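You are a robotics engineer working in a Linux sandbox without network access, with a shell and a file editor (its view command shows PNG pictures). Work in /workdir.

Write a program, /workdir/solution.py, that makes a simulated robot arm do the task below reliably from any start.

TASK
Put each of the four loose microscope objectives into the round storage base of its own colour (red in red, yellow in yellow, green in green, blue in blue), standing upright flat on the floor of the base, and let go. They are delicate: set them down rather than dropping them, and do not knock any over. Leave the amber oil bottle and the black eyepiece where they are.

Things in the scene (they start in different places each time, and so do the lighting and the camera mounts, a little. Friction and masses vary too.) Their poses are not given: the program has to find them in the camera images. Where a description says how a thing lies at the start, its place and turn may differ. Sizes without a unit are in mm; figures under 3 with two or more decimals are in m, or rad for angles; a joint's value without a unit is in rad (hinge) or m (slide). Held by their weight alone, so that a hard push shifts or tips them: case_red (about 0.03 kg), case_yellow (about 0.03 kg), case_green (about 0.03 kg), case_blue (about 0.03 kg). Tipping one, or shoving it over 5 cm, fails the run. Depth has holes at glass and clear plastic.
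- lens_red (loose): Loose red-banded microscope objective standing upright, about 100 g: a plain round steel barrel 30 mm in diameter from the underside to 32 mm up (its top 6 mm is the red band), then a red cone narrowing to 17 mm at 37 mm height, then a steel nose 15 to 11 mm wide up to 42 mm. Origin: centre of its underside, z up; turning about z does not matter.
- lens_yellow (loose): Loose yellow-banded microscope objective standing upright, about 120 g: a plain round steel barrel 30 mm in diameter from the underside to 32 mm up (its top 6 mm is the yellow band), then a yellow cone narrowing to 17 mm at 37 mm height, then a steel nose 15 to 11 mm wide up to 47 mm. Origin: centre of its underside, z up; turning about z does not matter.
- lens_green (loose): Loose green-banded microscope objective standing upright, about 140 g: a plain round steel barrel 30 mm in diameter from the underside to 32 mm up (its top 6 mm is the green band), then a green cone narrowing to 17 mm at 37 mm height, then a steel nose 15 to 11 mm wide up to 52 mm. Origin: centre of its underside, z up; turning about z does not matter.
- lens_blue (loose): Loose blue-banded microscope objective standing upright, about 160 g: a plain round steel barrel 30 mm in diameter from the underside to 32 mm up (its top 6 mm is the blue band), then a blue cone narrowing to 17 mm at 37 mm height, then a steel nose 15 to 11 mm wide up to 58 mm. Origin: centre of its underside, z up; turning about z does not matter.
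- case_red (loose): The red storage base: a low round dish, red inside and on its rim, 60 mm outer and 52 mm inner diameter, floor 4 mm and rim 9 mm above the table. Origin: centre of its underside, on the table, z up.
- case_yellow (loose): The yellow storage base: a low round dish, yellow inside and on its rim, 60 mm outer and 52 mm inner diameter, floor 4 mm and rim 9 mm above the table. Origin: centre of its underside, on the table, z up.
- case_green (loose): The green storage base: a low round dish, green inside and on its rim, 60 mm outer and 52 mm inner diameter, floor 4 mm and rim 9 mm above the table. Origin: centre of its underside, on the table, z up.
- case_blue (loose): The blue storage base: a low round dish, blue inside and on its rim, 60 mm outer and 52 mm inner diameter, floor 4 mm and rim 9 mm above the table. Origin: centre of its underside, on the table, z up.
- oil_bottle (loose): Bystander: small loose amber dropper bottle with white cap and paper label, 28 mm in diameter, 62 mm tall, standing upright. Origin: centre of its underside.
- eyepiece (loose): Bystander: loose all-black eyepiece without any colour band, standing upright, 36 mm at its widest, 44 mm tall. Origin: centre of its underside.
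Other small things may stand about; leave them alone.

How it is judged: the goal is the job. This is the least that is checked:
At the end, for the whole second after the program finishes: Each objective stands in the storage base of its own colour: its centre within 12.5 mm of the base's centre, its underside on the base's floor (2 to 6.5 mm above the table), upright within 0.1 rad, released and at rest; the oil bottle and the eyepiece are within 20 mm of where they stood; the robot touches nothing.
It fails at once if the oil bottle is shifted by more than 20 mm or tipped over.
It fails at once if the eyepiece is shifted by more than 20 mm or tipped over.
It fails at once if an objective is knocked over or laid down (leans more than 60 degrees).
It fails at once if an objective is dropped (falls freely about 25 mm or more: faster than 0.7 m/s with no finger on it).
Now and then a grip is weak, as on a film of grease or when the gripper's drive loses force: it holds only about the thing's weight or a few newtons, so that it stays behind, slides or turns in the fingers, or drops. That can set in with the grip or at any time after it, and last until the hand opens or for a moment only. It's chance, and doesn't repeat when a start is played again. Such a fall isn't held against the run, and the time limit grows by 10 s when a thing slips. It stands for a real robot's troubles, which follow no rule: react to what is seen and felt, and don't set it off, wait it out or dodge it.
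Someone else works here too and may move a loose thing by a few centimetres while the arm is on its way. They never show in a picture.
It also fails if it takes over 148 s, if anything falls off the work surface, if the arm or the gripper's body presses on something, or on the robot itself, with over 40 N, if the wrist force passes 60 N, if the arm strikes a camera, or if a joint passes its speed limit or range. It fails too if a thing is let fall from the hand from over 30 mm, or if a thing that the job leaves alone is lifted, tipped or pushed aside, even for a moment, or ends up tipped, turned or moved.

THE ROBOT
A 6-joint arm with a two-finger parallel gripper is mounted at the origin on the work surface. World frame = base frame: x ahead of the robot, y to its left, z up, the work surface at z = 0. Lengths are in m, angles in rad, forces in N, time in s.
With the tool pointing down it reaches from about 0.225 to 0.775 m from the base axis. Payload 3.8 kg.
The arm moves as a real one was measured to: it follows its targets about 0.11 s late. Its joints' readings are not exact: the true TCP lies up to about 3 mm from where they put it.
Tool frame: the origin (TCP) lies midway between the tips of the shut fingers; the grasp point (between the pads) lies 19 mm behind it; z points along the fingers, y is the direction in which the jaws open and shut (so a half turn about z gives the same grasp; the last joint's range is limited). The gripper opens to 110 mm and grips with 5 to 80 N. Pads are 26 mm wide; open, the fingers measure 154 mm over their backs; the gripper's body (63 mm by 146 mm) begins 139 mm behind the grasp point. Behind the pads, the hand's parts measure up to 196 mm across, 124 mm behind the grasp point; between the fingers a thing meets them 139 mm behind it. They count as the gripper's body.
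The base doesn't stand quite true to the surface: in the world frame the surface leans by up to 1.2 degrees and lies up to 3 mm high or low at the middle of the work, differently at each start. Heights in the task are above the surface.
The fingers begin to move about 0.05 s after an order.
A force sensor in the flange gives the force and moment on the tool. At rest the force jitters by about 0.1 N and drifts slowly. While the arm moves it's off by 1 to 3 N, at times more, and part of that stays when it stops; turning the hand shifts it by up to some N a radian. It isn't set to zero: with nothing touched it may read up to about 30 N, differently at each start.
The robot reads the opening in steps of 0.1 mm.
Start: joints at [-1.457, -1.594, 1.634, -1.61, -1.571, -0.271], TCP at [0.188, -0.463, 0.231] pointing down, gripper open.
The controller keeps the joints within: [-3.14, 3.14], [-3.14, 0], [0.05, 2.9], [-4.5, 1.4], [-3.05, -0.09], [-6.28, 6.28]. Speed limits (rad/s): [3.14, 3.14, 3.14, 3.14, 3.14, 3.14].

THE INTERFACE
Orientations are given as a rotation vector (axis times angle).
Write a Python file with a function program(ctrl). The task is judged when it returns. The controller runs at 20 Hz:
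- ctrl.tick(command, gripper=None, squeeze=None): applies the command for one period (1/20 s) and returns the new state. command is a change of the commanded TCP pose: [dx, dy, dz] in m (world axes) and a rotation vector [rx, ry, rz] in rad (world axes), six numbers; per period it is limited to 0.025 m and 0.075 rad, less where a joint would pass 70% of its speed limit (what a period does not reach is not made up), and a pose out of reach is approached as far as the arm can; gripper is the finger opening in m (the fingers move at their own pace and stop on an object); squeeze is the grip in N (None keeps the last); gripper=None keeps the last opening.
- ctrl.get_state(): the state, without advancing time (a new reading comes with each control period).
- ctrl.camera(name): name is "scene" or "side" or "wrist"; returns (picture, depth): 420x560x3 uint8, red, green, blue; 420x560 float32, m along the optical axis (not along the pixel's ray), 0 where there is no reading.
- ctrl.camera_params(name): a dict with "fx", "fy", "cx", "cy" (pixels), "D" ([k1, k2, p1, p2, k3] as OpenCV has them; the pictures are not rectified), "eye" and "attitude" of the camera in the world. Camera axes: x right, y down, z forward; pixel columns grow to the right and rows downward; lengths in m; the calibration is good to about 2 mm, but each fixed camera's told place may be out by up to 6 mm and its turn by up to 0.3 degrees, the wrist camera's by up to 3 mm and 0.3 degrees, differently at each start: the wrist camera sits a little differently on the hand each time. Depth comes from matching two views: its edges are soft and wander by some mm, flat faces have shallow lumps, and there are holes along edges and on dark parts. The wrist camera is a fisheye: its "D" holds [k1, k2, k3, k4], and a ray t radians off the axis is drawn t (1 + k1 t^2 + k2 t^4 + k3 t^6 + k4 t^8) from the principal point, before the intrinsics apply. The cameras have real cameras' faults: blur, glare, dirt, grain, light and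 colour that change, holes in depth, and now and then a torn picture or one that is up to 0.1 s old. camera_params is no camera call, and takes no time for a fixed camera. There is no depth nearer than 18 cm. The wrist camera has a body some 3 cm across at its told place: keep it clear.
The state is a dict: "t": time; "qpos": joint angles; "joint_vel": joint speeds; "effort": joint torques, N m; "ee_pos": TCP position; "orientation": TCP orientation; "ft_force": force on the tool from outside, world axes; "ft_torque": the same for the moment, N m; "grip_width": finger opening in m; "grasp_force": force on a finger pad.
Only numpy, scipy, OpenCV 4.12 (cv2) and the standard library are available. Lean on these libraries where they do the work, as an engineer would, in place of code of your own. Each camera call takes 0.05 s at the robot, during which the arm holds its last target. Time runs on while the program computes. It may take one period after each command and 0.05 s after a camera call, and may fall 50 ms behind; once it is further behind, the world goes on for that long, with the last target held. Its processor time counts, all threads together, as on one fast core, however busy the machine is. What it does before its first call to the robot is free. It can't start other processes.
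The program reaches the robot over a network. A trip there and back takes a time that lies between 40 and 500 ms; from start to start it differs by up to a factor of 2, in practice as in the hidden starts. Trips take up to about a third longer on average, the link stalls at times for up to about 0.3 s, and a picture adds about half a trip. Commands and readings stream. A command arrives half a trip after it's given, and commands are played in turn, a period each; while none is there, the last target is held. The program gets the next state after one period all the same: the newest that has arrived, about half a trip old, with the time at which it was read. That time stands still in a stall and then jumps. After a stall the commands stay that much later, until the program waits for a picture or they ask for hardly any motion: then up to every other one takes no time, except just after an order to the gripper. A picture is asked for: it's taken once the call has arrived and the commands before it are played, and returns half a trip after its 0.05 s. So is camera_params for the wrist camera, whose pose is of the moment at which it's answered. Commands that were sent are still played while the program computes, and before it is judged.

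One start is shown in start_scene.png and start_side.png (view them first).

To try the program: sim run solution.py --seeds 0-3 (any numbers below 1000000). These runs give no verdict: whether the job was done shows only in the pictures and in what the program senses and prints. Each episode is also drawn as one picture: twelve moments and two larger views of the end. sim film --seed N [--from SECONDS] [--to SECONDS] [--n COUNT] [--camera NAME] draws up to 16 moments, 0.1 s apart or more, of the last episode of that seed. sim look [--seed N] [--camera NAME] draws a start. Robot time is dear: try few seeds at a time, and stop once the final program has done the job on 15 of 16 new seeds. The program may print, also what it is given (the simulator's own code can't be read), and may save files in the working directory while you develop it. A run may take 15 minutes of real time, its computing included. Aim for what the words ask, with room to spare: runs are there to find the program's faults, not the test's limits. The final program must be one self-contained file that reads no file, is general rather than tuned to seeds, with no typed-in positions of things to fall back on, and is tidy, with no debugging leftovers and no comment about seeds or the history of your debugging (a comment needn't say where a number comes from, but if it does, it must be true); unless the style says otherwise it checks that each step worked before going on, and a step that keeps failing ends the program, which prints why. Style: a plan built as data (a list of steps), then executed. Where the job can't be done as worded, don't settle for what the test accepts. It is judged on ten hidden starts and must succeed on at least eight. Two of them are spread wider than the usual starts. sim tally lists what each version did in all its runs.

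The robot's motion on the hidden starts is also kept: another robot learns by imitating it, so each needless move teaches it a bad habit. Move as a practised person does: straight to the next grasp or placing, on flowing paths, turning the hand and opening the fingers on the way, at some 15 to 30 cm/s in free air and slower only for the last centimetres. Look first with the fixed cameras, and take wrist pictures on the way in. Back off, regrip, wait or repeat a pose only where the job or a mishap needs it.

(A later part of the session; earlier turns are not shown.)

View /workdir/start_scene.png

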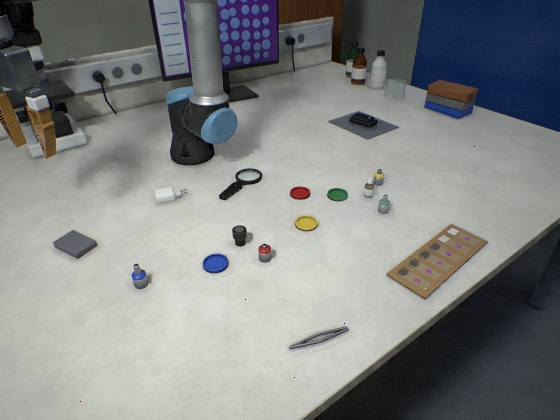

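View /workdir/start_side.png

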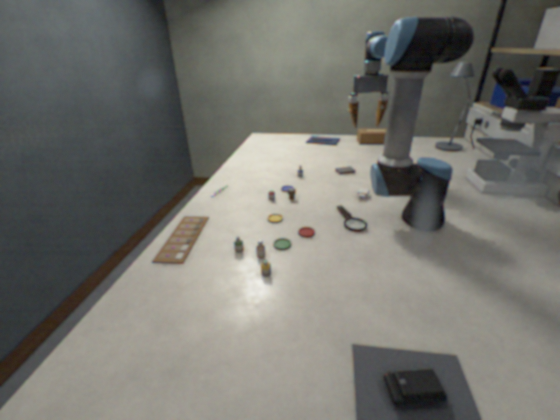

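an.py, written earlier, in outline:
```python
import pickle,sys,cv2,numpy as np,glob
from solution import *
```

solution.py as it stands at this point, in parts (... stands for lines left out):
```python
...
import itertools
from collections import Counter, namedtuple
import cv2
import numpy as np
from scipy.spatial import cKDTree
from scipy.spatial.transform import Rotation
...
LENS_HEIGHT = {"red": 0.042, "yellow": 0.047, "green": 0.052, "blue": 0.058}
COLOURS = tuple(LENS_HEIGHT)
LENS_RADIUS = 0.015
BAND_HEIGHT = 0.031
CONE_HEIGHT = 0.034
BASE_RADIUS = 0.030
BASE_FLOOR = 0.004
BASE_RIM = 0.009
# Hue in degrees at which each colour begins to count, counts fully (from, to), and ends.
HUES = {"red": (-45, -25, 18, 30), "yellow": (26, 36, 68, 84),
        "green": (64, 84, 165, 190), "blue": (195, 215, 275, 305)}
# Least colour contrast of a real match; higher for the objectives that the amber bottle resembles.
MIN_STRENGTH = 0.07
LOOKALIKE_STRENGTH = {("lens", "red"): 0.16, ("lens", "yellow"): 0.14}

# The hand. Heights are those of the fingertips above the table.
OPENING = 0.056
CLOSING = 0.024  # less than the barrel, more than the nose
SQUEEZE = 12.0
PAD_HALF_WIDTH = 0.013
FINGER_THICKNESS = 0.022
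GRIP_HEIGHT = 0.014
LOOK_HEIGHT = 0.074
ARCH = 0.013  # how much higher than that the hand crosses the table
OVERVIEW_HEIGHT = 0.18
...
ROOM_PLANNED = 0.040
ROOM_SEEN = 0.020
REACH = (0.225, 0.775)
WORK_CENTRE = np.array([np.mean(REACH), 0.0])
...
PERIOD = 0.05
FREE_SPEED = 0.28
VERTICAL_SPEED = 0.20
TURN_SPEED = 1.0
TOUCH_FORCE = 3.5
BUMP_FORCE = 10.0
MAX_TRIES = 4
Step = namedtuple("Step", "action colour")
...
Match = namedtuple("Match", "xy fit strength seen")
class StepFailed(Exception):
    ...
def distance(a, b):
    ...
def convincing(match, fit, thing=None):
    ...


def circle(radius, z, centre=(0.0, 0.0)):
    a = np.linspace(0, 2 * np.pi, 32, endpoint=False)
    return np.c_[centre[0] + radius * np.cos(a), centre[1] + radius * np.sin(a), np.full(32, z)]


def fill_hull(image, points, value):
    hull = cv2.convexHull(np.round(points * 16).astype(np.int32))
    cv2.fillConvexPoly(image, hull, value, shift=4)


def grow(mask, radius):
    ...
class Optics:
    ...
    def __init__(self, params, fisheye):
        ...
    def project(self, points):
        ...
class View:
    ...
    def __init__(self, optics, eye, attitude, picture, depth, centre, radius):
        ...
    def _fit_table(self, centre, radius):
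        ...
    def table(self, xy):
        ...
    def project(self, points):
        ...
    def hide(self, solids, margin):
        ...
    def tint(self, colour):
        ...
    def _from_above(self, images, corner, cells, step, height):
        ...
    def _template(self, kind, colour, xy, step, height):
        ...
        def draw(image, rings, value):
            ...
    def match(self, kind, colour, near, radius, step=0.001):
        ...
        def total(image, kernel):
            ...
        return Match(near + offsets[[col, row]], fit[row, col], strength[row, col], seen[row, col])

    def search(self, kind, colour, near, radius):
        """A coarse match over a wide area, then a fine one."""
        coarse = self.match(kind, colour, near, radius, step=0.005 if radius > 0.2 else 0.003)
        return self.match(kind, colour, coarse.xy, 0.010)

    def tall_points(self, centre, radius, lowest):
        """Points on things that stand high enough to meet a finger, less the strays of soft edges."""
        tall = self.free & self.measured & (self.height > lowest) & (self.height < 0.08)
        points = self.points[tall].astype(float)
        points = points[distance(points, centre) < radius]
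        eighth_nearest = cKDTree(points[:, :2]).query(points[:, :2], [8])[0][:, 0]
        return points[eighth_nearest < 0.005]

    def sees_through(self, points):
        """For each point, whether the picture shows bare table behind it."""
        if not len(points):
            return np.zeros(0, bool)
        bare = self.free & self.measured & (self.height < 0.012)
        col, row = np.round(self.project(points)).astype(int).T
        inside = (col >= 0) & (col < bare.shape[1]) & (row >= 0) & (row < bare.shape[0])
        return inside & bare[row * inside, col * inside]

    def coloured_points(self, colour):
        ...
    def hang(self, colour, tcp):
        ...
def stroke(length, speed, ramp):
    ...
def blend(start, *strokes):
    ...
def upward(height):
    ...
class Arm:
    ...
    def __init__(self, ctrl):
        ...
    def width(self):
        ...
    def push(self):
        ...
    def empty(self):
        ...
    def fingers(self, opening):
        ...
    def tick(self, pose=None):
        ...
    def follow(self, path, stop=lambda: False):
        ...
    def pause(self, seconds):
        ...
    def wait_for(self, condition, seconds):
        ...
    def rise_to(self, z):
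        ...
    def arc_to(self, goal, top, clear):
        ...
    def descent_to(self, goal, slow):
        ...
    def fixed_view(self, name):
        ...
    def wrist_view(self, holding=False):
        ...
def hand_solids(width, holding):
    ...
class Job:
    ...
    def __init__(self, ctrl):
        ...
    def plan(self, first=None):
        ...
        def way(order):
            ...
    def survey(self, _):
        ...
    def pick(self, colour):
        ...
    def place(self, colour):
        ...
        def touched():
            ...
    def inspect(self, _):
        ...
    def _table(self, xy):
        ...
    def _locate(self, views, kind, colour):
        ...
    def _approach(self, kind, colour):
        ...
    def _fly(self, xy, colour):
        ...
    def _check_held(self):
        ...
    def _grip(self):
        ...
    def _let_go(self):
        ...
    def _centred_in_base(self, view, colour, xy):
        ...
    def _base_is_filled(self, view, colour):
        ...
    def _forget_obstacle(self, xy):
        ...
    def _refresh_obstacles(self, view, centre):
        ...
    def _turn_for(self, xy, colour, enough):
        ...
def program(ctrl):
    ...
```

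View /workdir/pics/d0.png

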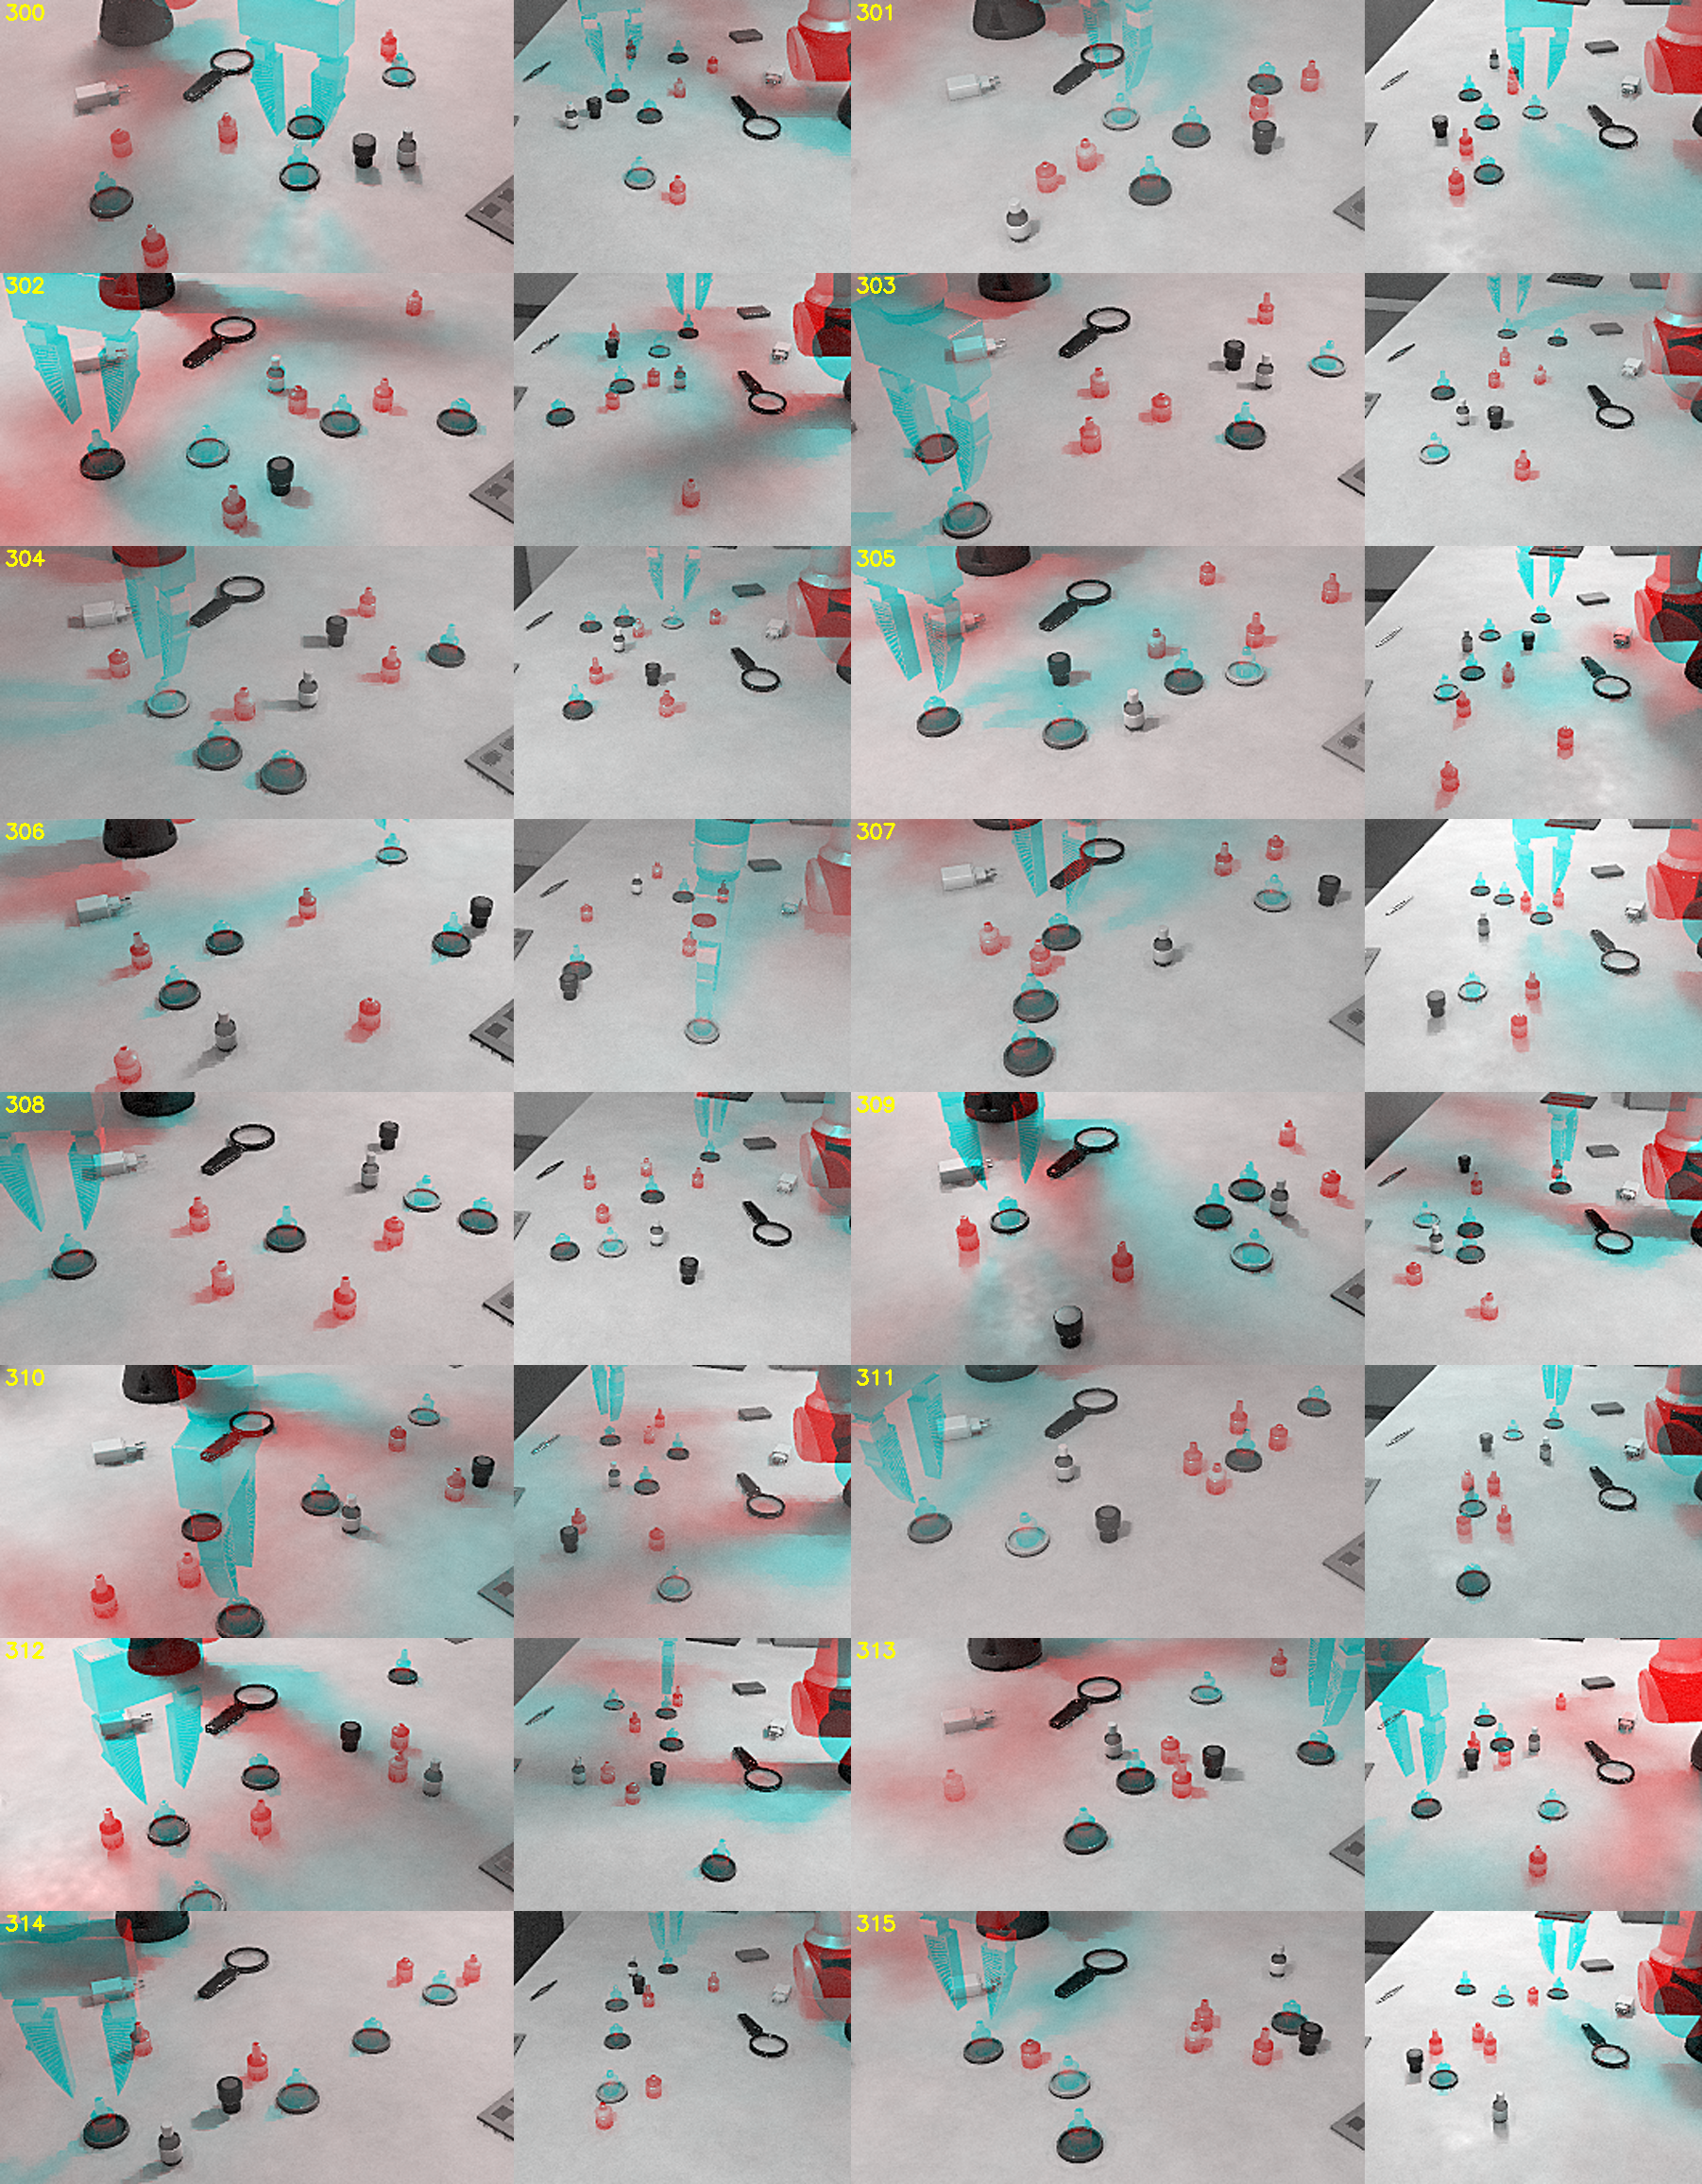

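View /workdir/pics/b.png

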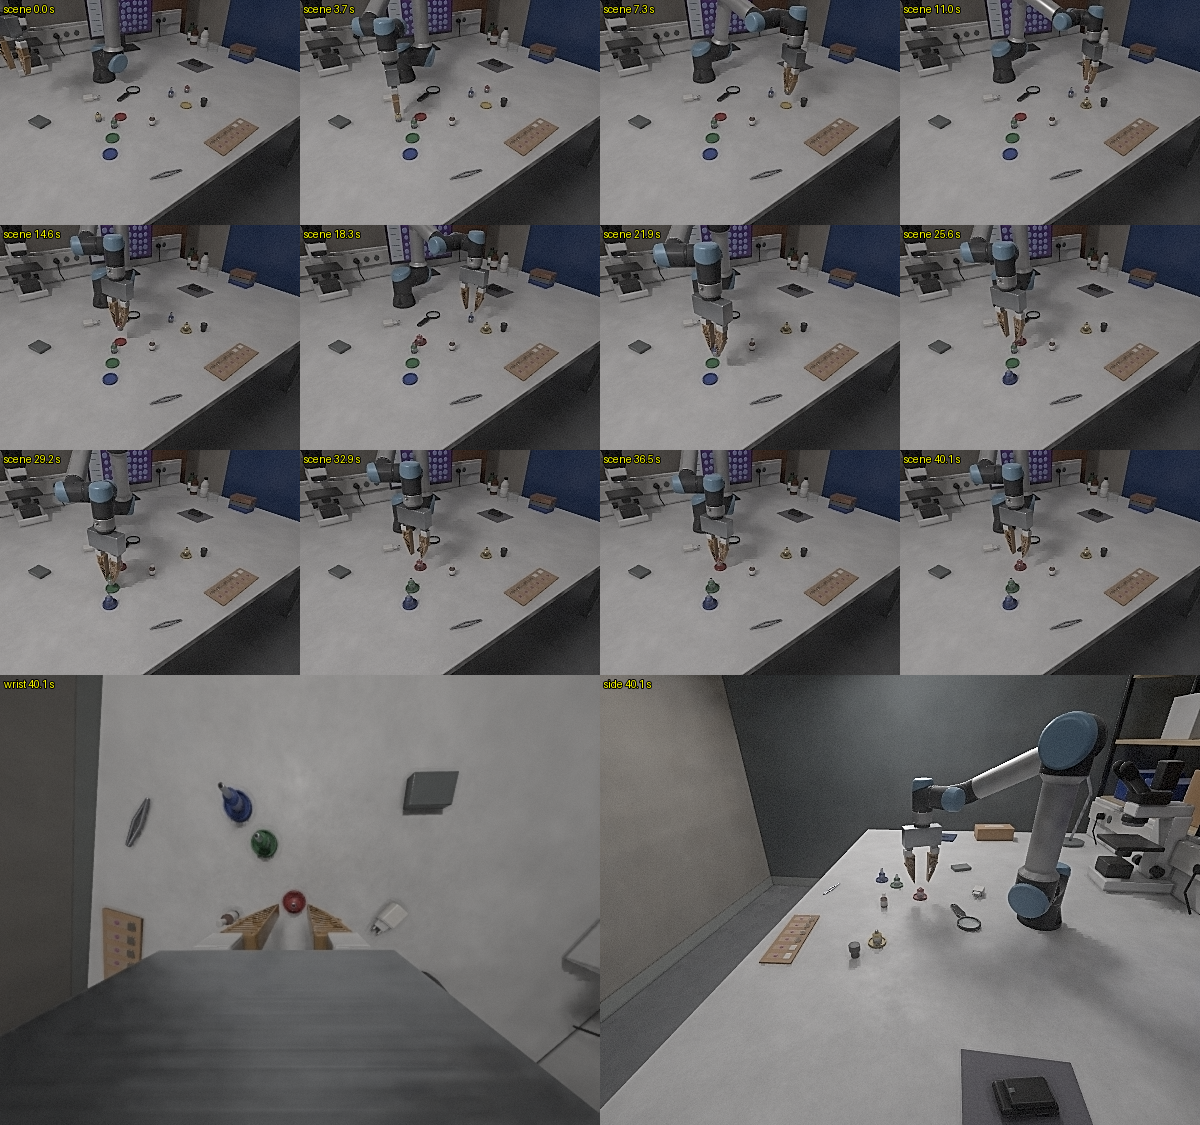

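```bash
cd /workdir; cat >> inject.py <<'E'
_tf3=Job._turn_for;_rec=[]
def _tf4(self,xy,colour,e):
    t=_tf3(self,xy,colour,e);_rec.append((self.arm.state['t'],colour,np.array(xy),t,self.obstacles.copy(),dict(self.where)))
    import pickle;pickle.dump(_rec,open('/workdir/data/turns.pkl','wb'))
    return t
Job._turn_for=_tf4
E
f=$(sim film --seed 302 --from 2 --to 24 --n 16 --camera scene | sed 's/picture: //'); cp $f pics/b.png
cat solution.py logtail.py inject.py > dev.py; sim run dev.py --seeds 307;sim run dev.py --seeds 302; sim tally | tail -2
```

View /workdir/pics/b.png

```text
seed 307: ran (40.88 s, 1.07 s of it while the program computed)
  peaks (forces smoothed over 0.04 s; joint_speed as a share of its limit): {'wrist_N': 9.26, 'joint_speed': 0.39}
  printed:
       cam scene
       cam side
         turn -40 room 42 (want 40)
      lens yellow 3.0583 [ 0.408 -0.223] f0.91 s0.34 v1.00 [ 0.005 -0.002] 
         turn 0 room 40 (want 20)
         turn 0 room 60 (want 40)
      base yellow 7.0667 [0.553 0.217] f0.88 s0.29 v0.58 [0.001 0.004] 0.013915475653130158
         turn 0 room 56 (want 20)
         turn 0 room 83 (want 40)
      lens red 10.3833 [0.44  0.329] f0.89 s0.32 v1.00 [0.005 0.   ] 
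         turn 0 room 85 (want 20)
         turn 40 room 41 (want 40)
      base red 14.4333 [ 0.446 -0.126] f0.85 s0.31 v0.69 [ 0.    -0.001] 0.013618896737232239
         turn 0 room 40 (want 20)
         turn 0 room 57 (want 40)
      lens blue 18.4583 [0.429 0.212] f0.87 s0.27 v1.00 [ 0.004 -0.002] 
         turn 0 room 54 (want 20)
         turn 0 room 124 (want 40)
      base blue 22.6667 [ 0.644 -0.281] f0.89 s0.28 v0.72 [ 0.002 -0.002] 0.013390196929327011
         turn 0 room 127 (want 20)
         turn 0 room 40 (want 40)
      lens green 26.2667 [ 0.495 -0.185] f0.85 s0.15 v1.00 [ 0.004 -0.004] 
         turn 0 room 45 (want 20)
         turn 0 room 53 (want 40)
      base green 28.925 [ 0.564 -0.23 ] f0.87 s0.18 v0.72 [ 0.002 -0.002] 0.014375285072708258
         turn 0 room 50 (want 20)
       cam scene
       cam side
    32.6 s: inspect failed: not seen in its base: red
         turn 0 room 97 (want 40)
      lens red 34.0583 [ 0.446 -0.125] f0.75 s0.36 v1.00 [0.    0.001] 
         turn 0 room 96 (want 20)
         turn 0 room 97 (want 40)
      base red 36.4083 [ 0.446 -0.125] f0.84 s0.30 v0.65 [0.    0.001] 0.013685894544770538
         turn 0 room 96 (want 20)
       cam scene
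    39.4 s: all four objectives stand in their bases.
    /workdir/data/log_1799229944_26989.pkl
seed 307 drawn, picture: /workdir/pics/film_62_307.png
1 run
seed 302: ran (33.44 s, 0.92 s of it while the program computed)
  peaks (forces smoothed over 0.04 s; joint_speed as a share of its limit): {'wrist_N': 7.4, 'joint_speed': 0.28}; upsets: ['lens_red was moved 35 mm at 2.8 s']
  printed:
       cam scene
       cam side
         turn 30 room 40 (want 40)
      lens red 3.9667 [0.482 0.031] f0.95 s0.52 v0.97 [-0.037  0.013] 
         turn 0 room 79 (want 20)
         turn 0 room 54 (want 40)
      base red 7.4333 [0.691 0.19 ] f0.99 s0.60 v0.49 [-0.007  0.006] 0.013477786959893268
         turn 0 room 51 (want 20)
         turn 0 room 51 (want 40)
      lens green 10.75 [0.589 0.13 ] f0.91 s0.27 v1.00 [-0.004  0.001] 
         turn 0 room 53 (want 20)
         turn 0 room 106 (want 40)
      base green 13.425 [0.587 0.045] f0.98 s0.33 v0.49 [-0.008  0.005] 0.013042072649568318
         turn 0 room 96 (want 20)
         turn 0 room 294 (want 40)
      lens yellow 17.7333 [0.391 0.4  ] f0.94 s0.46 v1.00 [-0.006  0.002] 
         turn 0 room 298 (want 20)
         turn 0 room 53 (want 40)
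      base yellow 22.2667 [ 0.525 -0.151] f0.99 s0.50 v0.54 [-0.008  0.002] 0.013074968803794315
         turn 0 room 61 (want 20)
         turn -15 room 40 (want 40)
      lens blue 25.5083 [ 0.66  -0.191] f0.92 s0.37 v1.00 [-0.002  0.002] 
         turn 0 room 38 (want 20)
         turn 0 room 81 (want 40)
      base blue 28.625 [ 0.46 -0.28] f0.98 s0.42 v0.56 [-0.007  0.003] 0.01351921556740708
         turn 0 room 80 (want 20)
       cam scene
    32.0 s: all four objectives stand in their bases.
    /workdir/data/log_1799229998_28446.pkl
seed 302 drawn, picture: /workdir/pics/film_63_302.png
1 run
version 15, solution.py as it stands: 16 runs, on seeds 300-315; peak wrist force 27 N, highest fall 0 mm, largest shift of a thing to be left alone 6 mm
version 16, dev.py: 2 runs, on seeds 302,307; peak wrist force 9 N, highest fall 3 mm, largest shift of a thing to be left alone 101 mm
```

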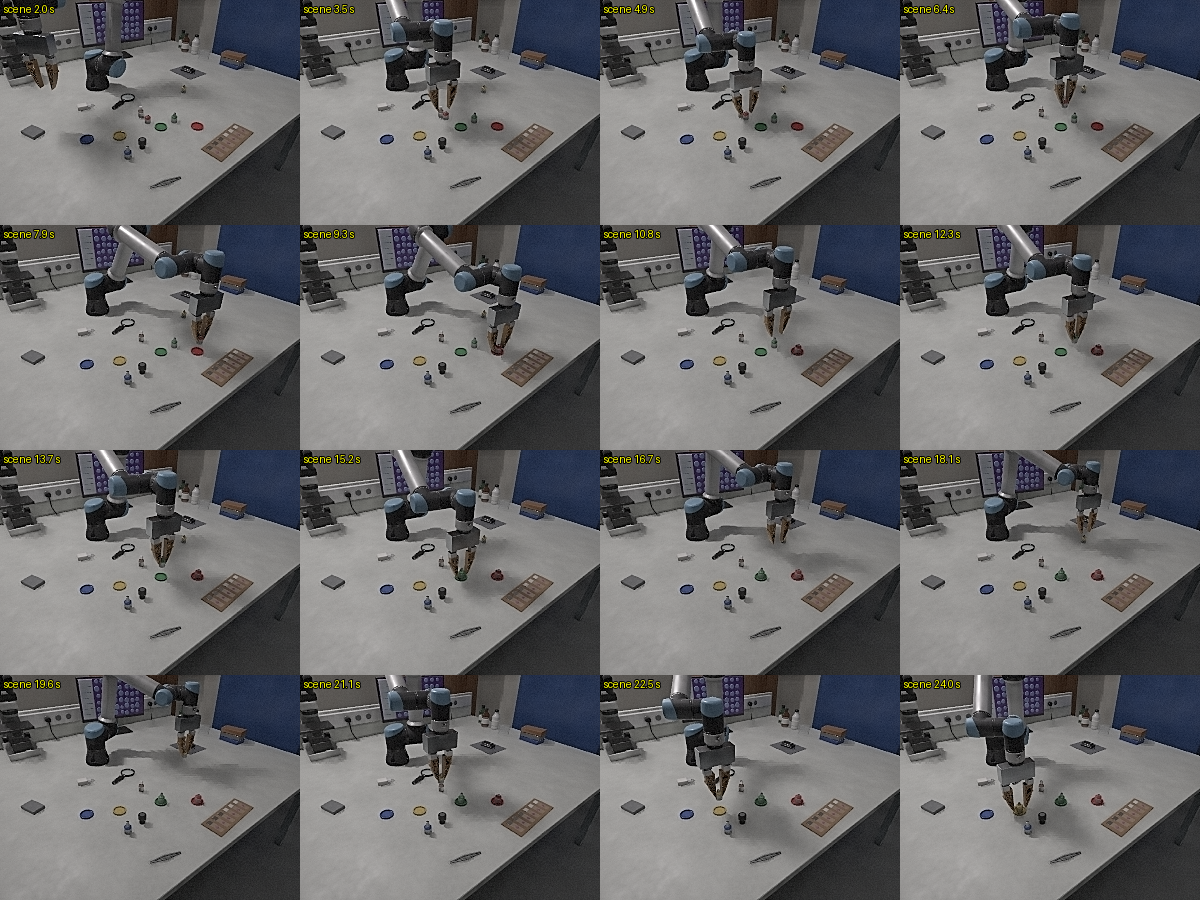

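```bash
cd /workdir; python3 - <<'E'
from an import *
R=pickle.load(open('data/turns.pkl','rb'))[:2]
V=list(views(pickle.load(open(sorted(glob.glob('data/log*'))[-1],'rb'))));c=R[1][2];T=[]
px=lambda p:(int(300+(p[0]-c[0])*3000),int(300-(p[1]-c[1])*3000))
for t,_,xy,turn,obs,w in R:
    im=np.full((600,600,3),255,np.uint8)
    for p in obs:cv2.circle(im,px(p),2,(0,0,0),-1)
    cv2.circle(im,px(xy),45,(0,0,255),2);u=np.array([np.cos(turn),np.sin(turn)]);v=np.array([-u[1],u[0]])
    for s in(-1,1):cv2.polylines(im,[np.array([px(xy+s*a*u+b*v) for a,b in((.028,.013),(.05,.013),(.05,-.013),(.028,-.013))])],True,(0,140,255),2)
    T.append(im)
im=np.full((600,600,3),255,np.uint8);U=[]
for n,v,st in V[:3]:
    col={'scene':(255,0,0),'side':(0,160,0),'wrist':(0,0,255)}[n]
    for p in v.points[v.free&v.measured&(v.height>.018)&(v.height<.08)]:cv2.circle(im,px(p),1,col,-1)
    u=v.project(np.array([[*c,.03]]))[0].astype(int);r=50 if n=='wrist' else 30;sl=np.s_[u[1]-r:u[1]+r,u[0]-r:u[0]+r]
    h=cv2.applyColorMap(np.clip((v.height+.01)/.08*255,0,255).astype(np.uint8),cv2.COLORMAP_TURBO);h[~v.measured]=0
    U+=[cv2.resize(np.ascontiguousarray(i[sl]),(300,300),interpolation=0) for i in(v.picture[...,::-1],h)]
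cv2.imwrite('pics/a.png',np.vstack([np.hstack(T+[im]),np.hstack(U)]))
E
cp pics/film_63_302.png pics/b.png
```

View /workdir/pics/a.png

View /workdir/pics/b.png

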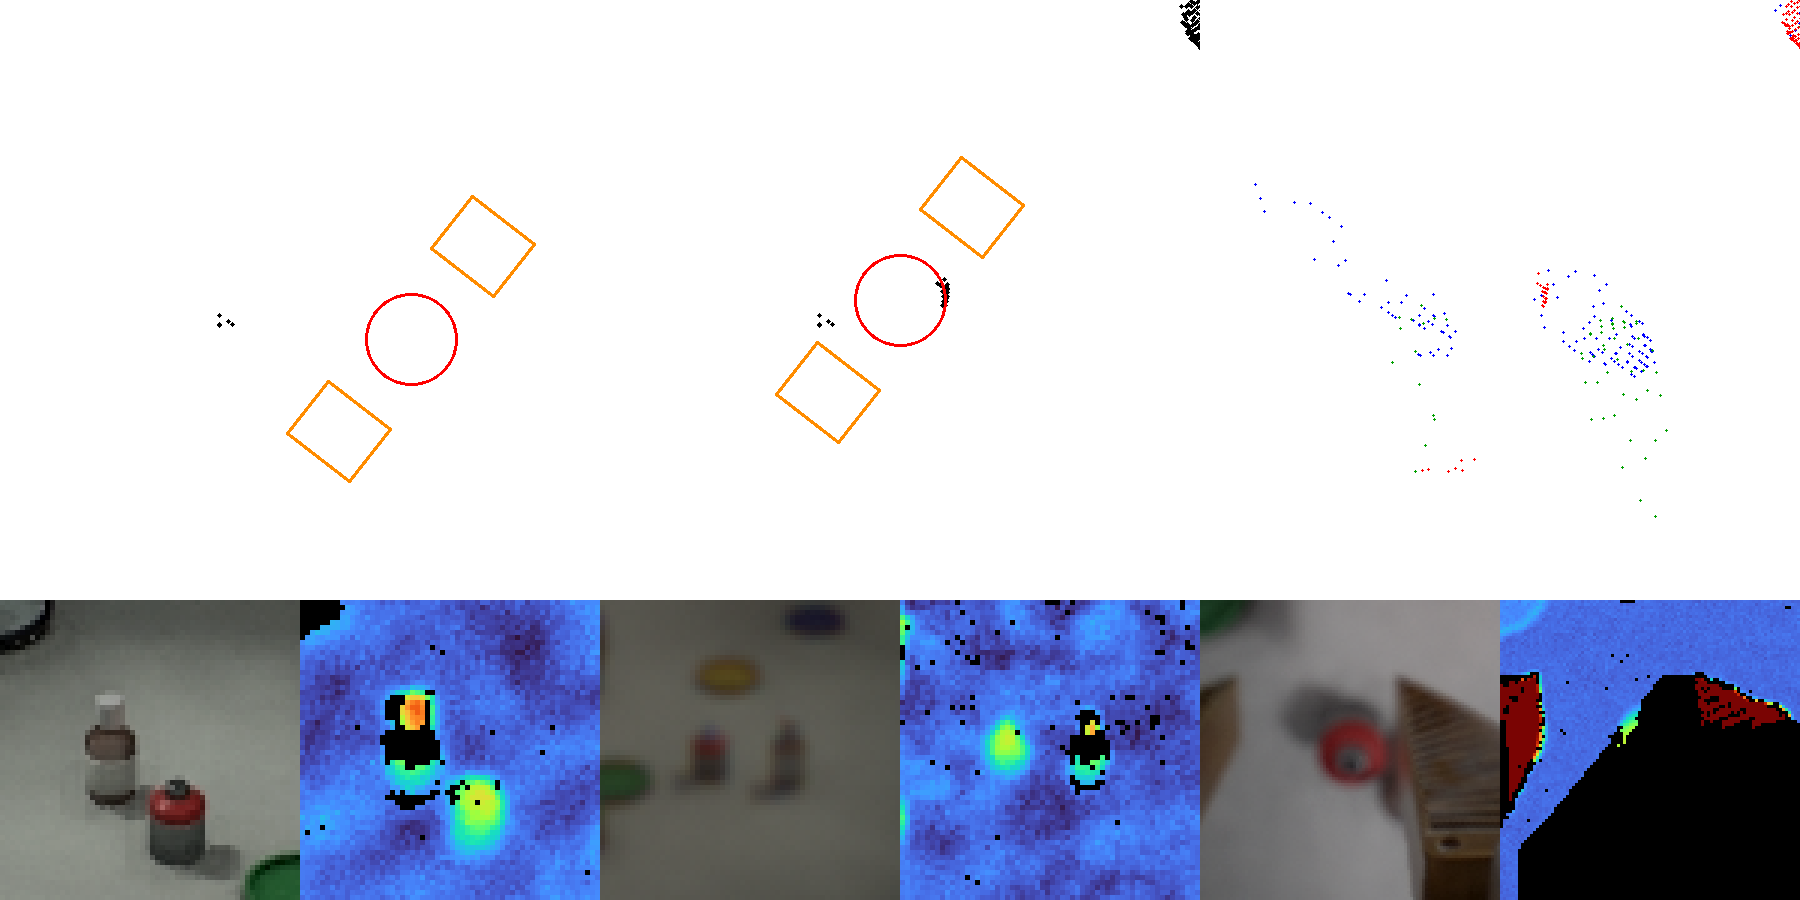

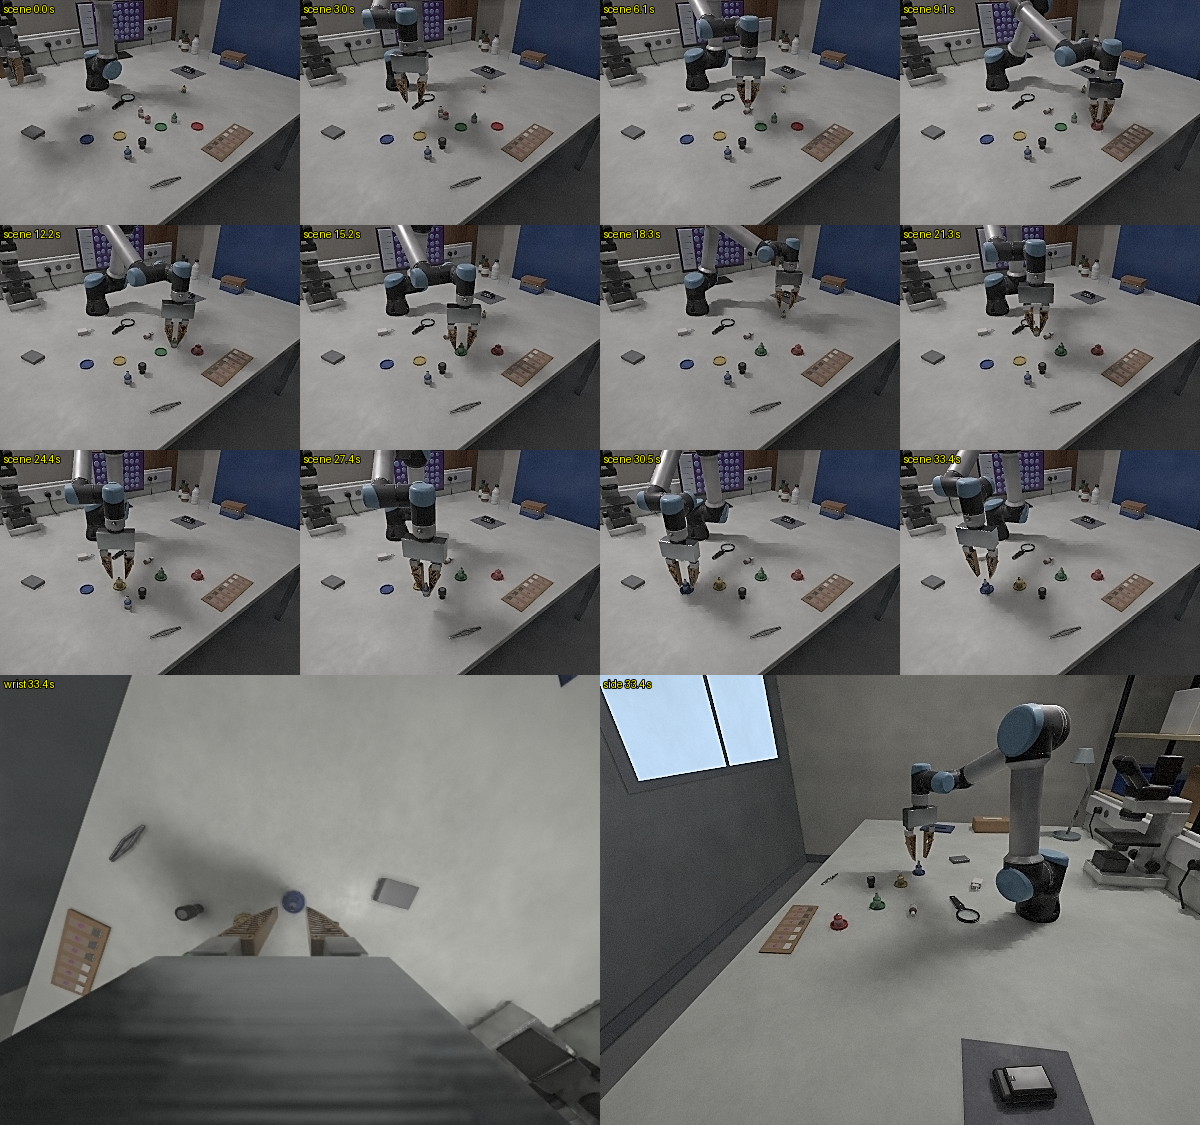

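```bash
cd /workdir; python3 - <<'E'
s=open('solution.py').read()
def rep(a,b):
    global s
    assert s.count(a)==1,a
    s=s.replace(a,b)
rep('BASE_RIM = 0.009\n','BASE_RIM = 0.009\nBYSTANDER_RADIUS = 0.018\n')
a=s.index('    def tall_points');b=s.index('    def sees_through')
s=s[:a]+'''    def tall_points(self, centre, radius):
        """Points on things that stand high enough to meet a finger."""
        points = self.points[self.free & self.measured & (self.height > 0.013) & (self.height < 0.08)]
        return points[distance(points, centre) < radius].astype(float)

'''+s[b:]
rep('''def fill_hull(''','''def without_strays(points):
    """Drop the lone points that soft depth edges scatter behind things."""
    return points[cKDTree(points[:, :2]).query(points[:, :2], [8])[0][:, 0] < 0.005]


def cluster_centres(points):
    """The centres of the bystander-sized clusters among points, fullest first."""
    centres = []
    while len(points):
        counts = cKDTree(points[:, :2]).query_ball_point(points[:, :2], BYSTANDER_RADIUS, return_length=True)
        if counts.max() < 20:
            break
        seed = points[counts.argmax()]
        centres.append(points[distance(points, seed) < 1.3 * BYSTANDER_RADIUS].mean(axis=0))
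        points = points[(distance(points, centres[-1]) > 0.04) & (distance(points, seed) > BYSTANDER_RADIUS)]
    return np.reshape(centres, (-1, 3))


def fill_hull(''')
open('solution.py','w').write(s)
E
cat > t5.py <<'E'
from an import *
import time,itertools
T=[]
for f in sorted(glob.glob('data/log*')):
    V=[v for _,v,_ in itertools.islice(views(pickle.load(open(f,'rb'))),2)]
    L=[V[0].search('lens',c,WORK_CENTRE,.55).xy for c in COLOURS];t=time.time()
    for v in V: v.hide([np.vstack([circle(LENS_RADIUS+.006,v.table(l)+z,l) for z in(0,LENS_HEIGHT[c])]) for l,c in zip(L,COLOURS)],1)
    P=np.vstack([v.tall_points(WORK_CENTRE,.6) for v in V]);r=distance(P,[0,0]);P=P[(r>.15)&(r<.85)]
    C=cluster_centres(P);dt=time.time()-t
    im=np.clip(V[0].picture[...,::-1]*1.3,0,255).astype(np.uint8);im=cv2.resize(im,None,fx=1.2,fy=1.2,interpolation=2)
    for c in C:
        cv2.polylines(im,[(V[0].project(circle(.018,V[0].table(c),c))*1.2).astype(np.int32)],True,(255,0,255),1)
    print(f[-9:],len(P),len(C),'%.3f'%dt,[int((distance(P,c)<.018).sum()) for c in C if .3<c[0]<.78 and abs(c[1])<.45])
    T.append(im[170:385,130:555])
while len(T)%4:T.append(T[0]*0)
cv2.imwrite('pics/a.png',np.vstack([np.hstack(T[i:i+4]) for i in range(0,len(T),4)]))
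E
python3 t5.py
```

View /workdir/pics/a.png

```text
_3165.pkl 1245 6 0.015 [161, 79]
_4590.pkl 1233 6 0.014 [97, 105]
_4589.pkl 1417 8 0.015 [155, 92, 108]
_7232.pkl 1154 5 0.014 [179, 65]
_7235.pkl 1342 6 0.015 [124, 102]
_7234.pkl 1181 7 0.014 [138, 71]
_7231.pkl 1157 7 0.014 [140, 83]
12437.pkl 1108 6 0.013 [136, 75]
17826.pkl 1228 5 0.014 [135, 140, 108]
19126.pkl 1236 7 0.015 [143, 81]
20478.pkl 1147 8 0.013 [122, 91, 32]
21917.pkl 1165 6 0.014 [101, 82, 27]
23366.pkl 1165 6 0.013 [101, 82, 27]
24821.pkl 1228 5 0.016 [135, 140, 108]
_4161.pkl 1133 5 0.014 [164, 73]
_5572.pkl 1208 6 0.014 [97, 76]
31834.pkl 1218 7 0.014 [128, 89]
2_712.pkl 1197 7 0.014 [124, 86]
4_711.pkl 1107 5 0.014 [139, 79]
26989.pkl 1163 5 0.014 [144, 99]
28446.pkl 1273 7 0.015 [121, 70, 26]
```

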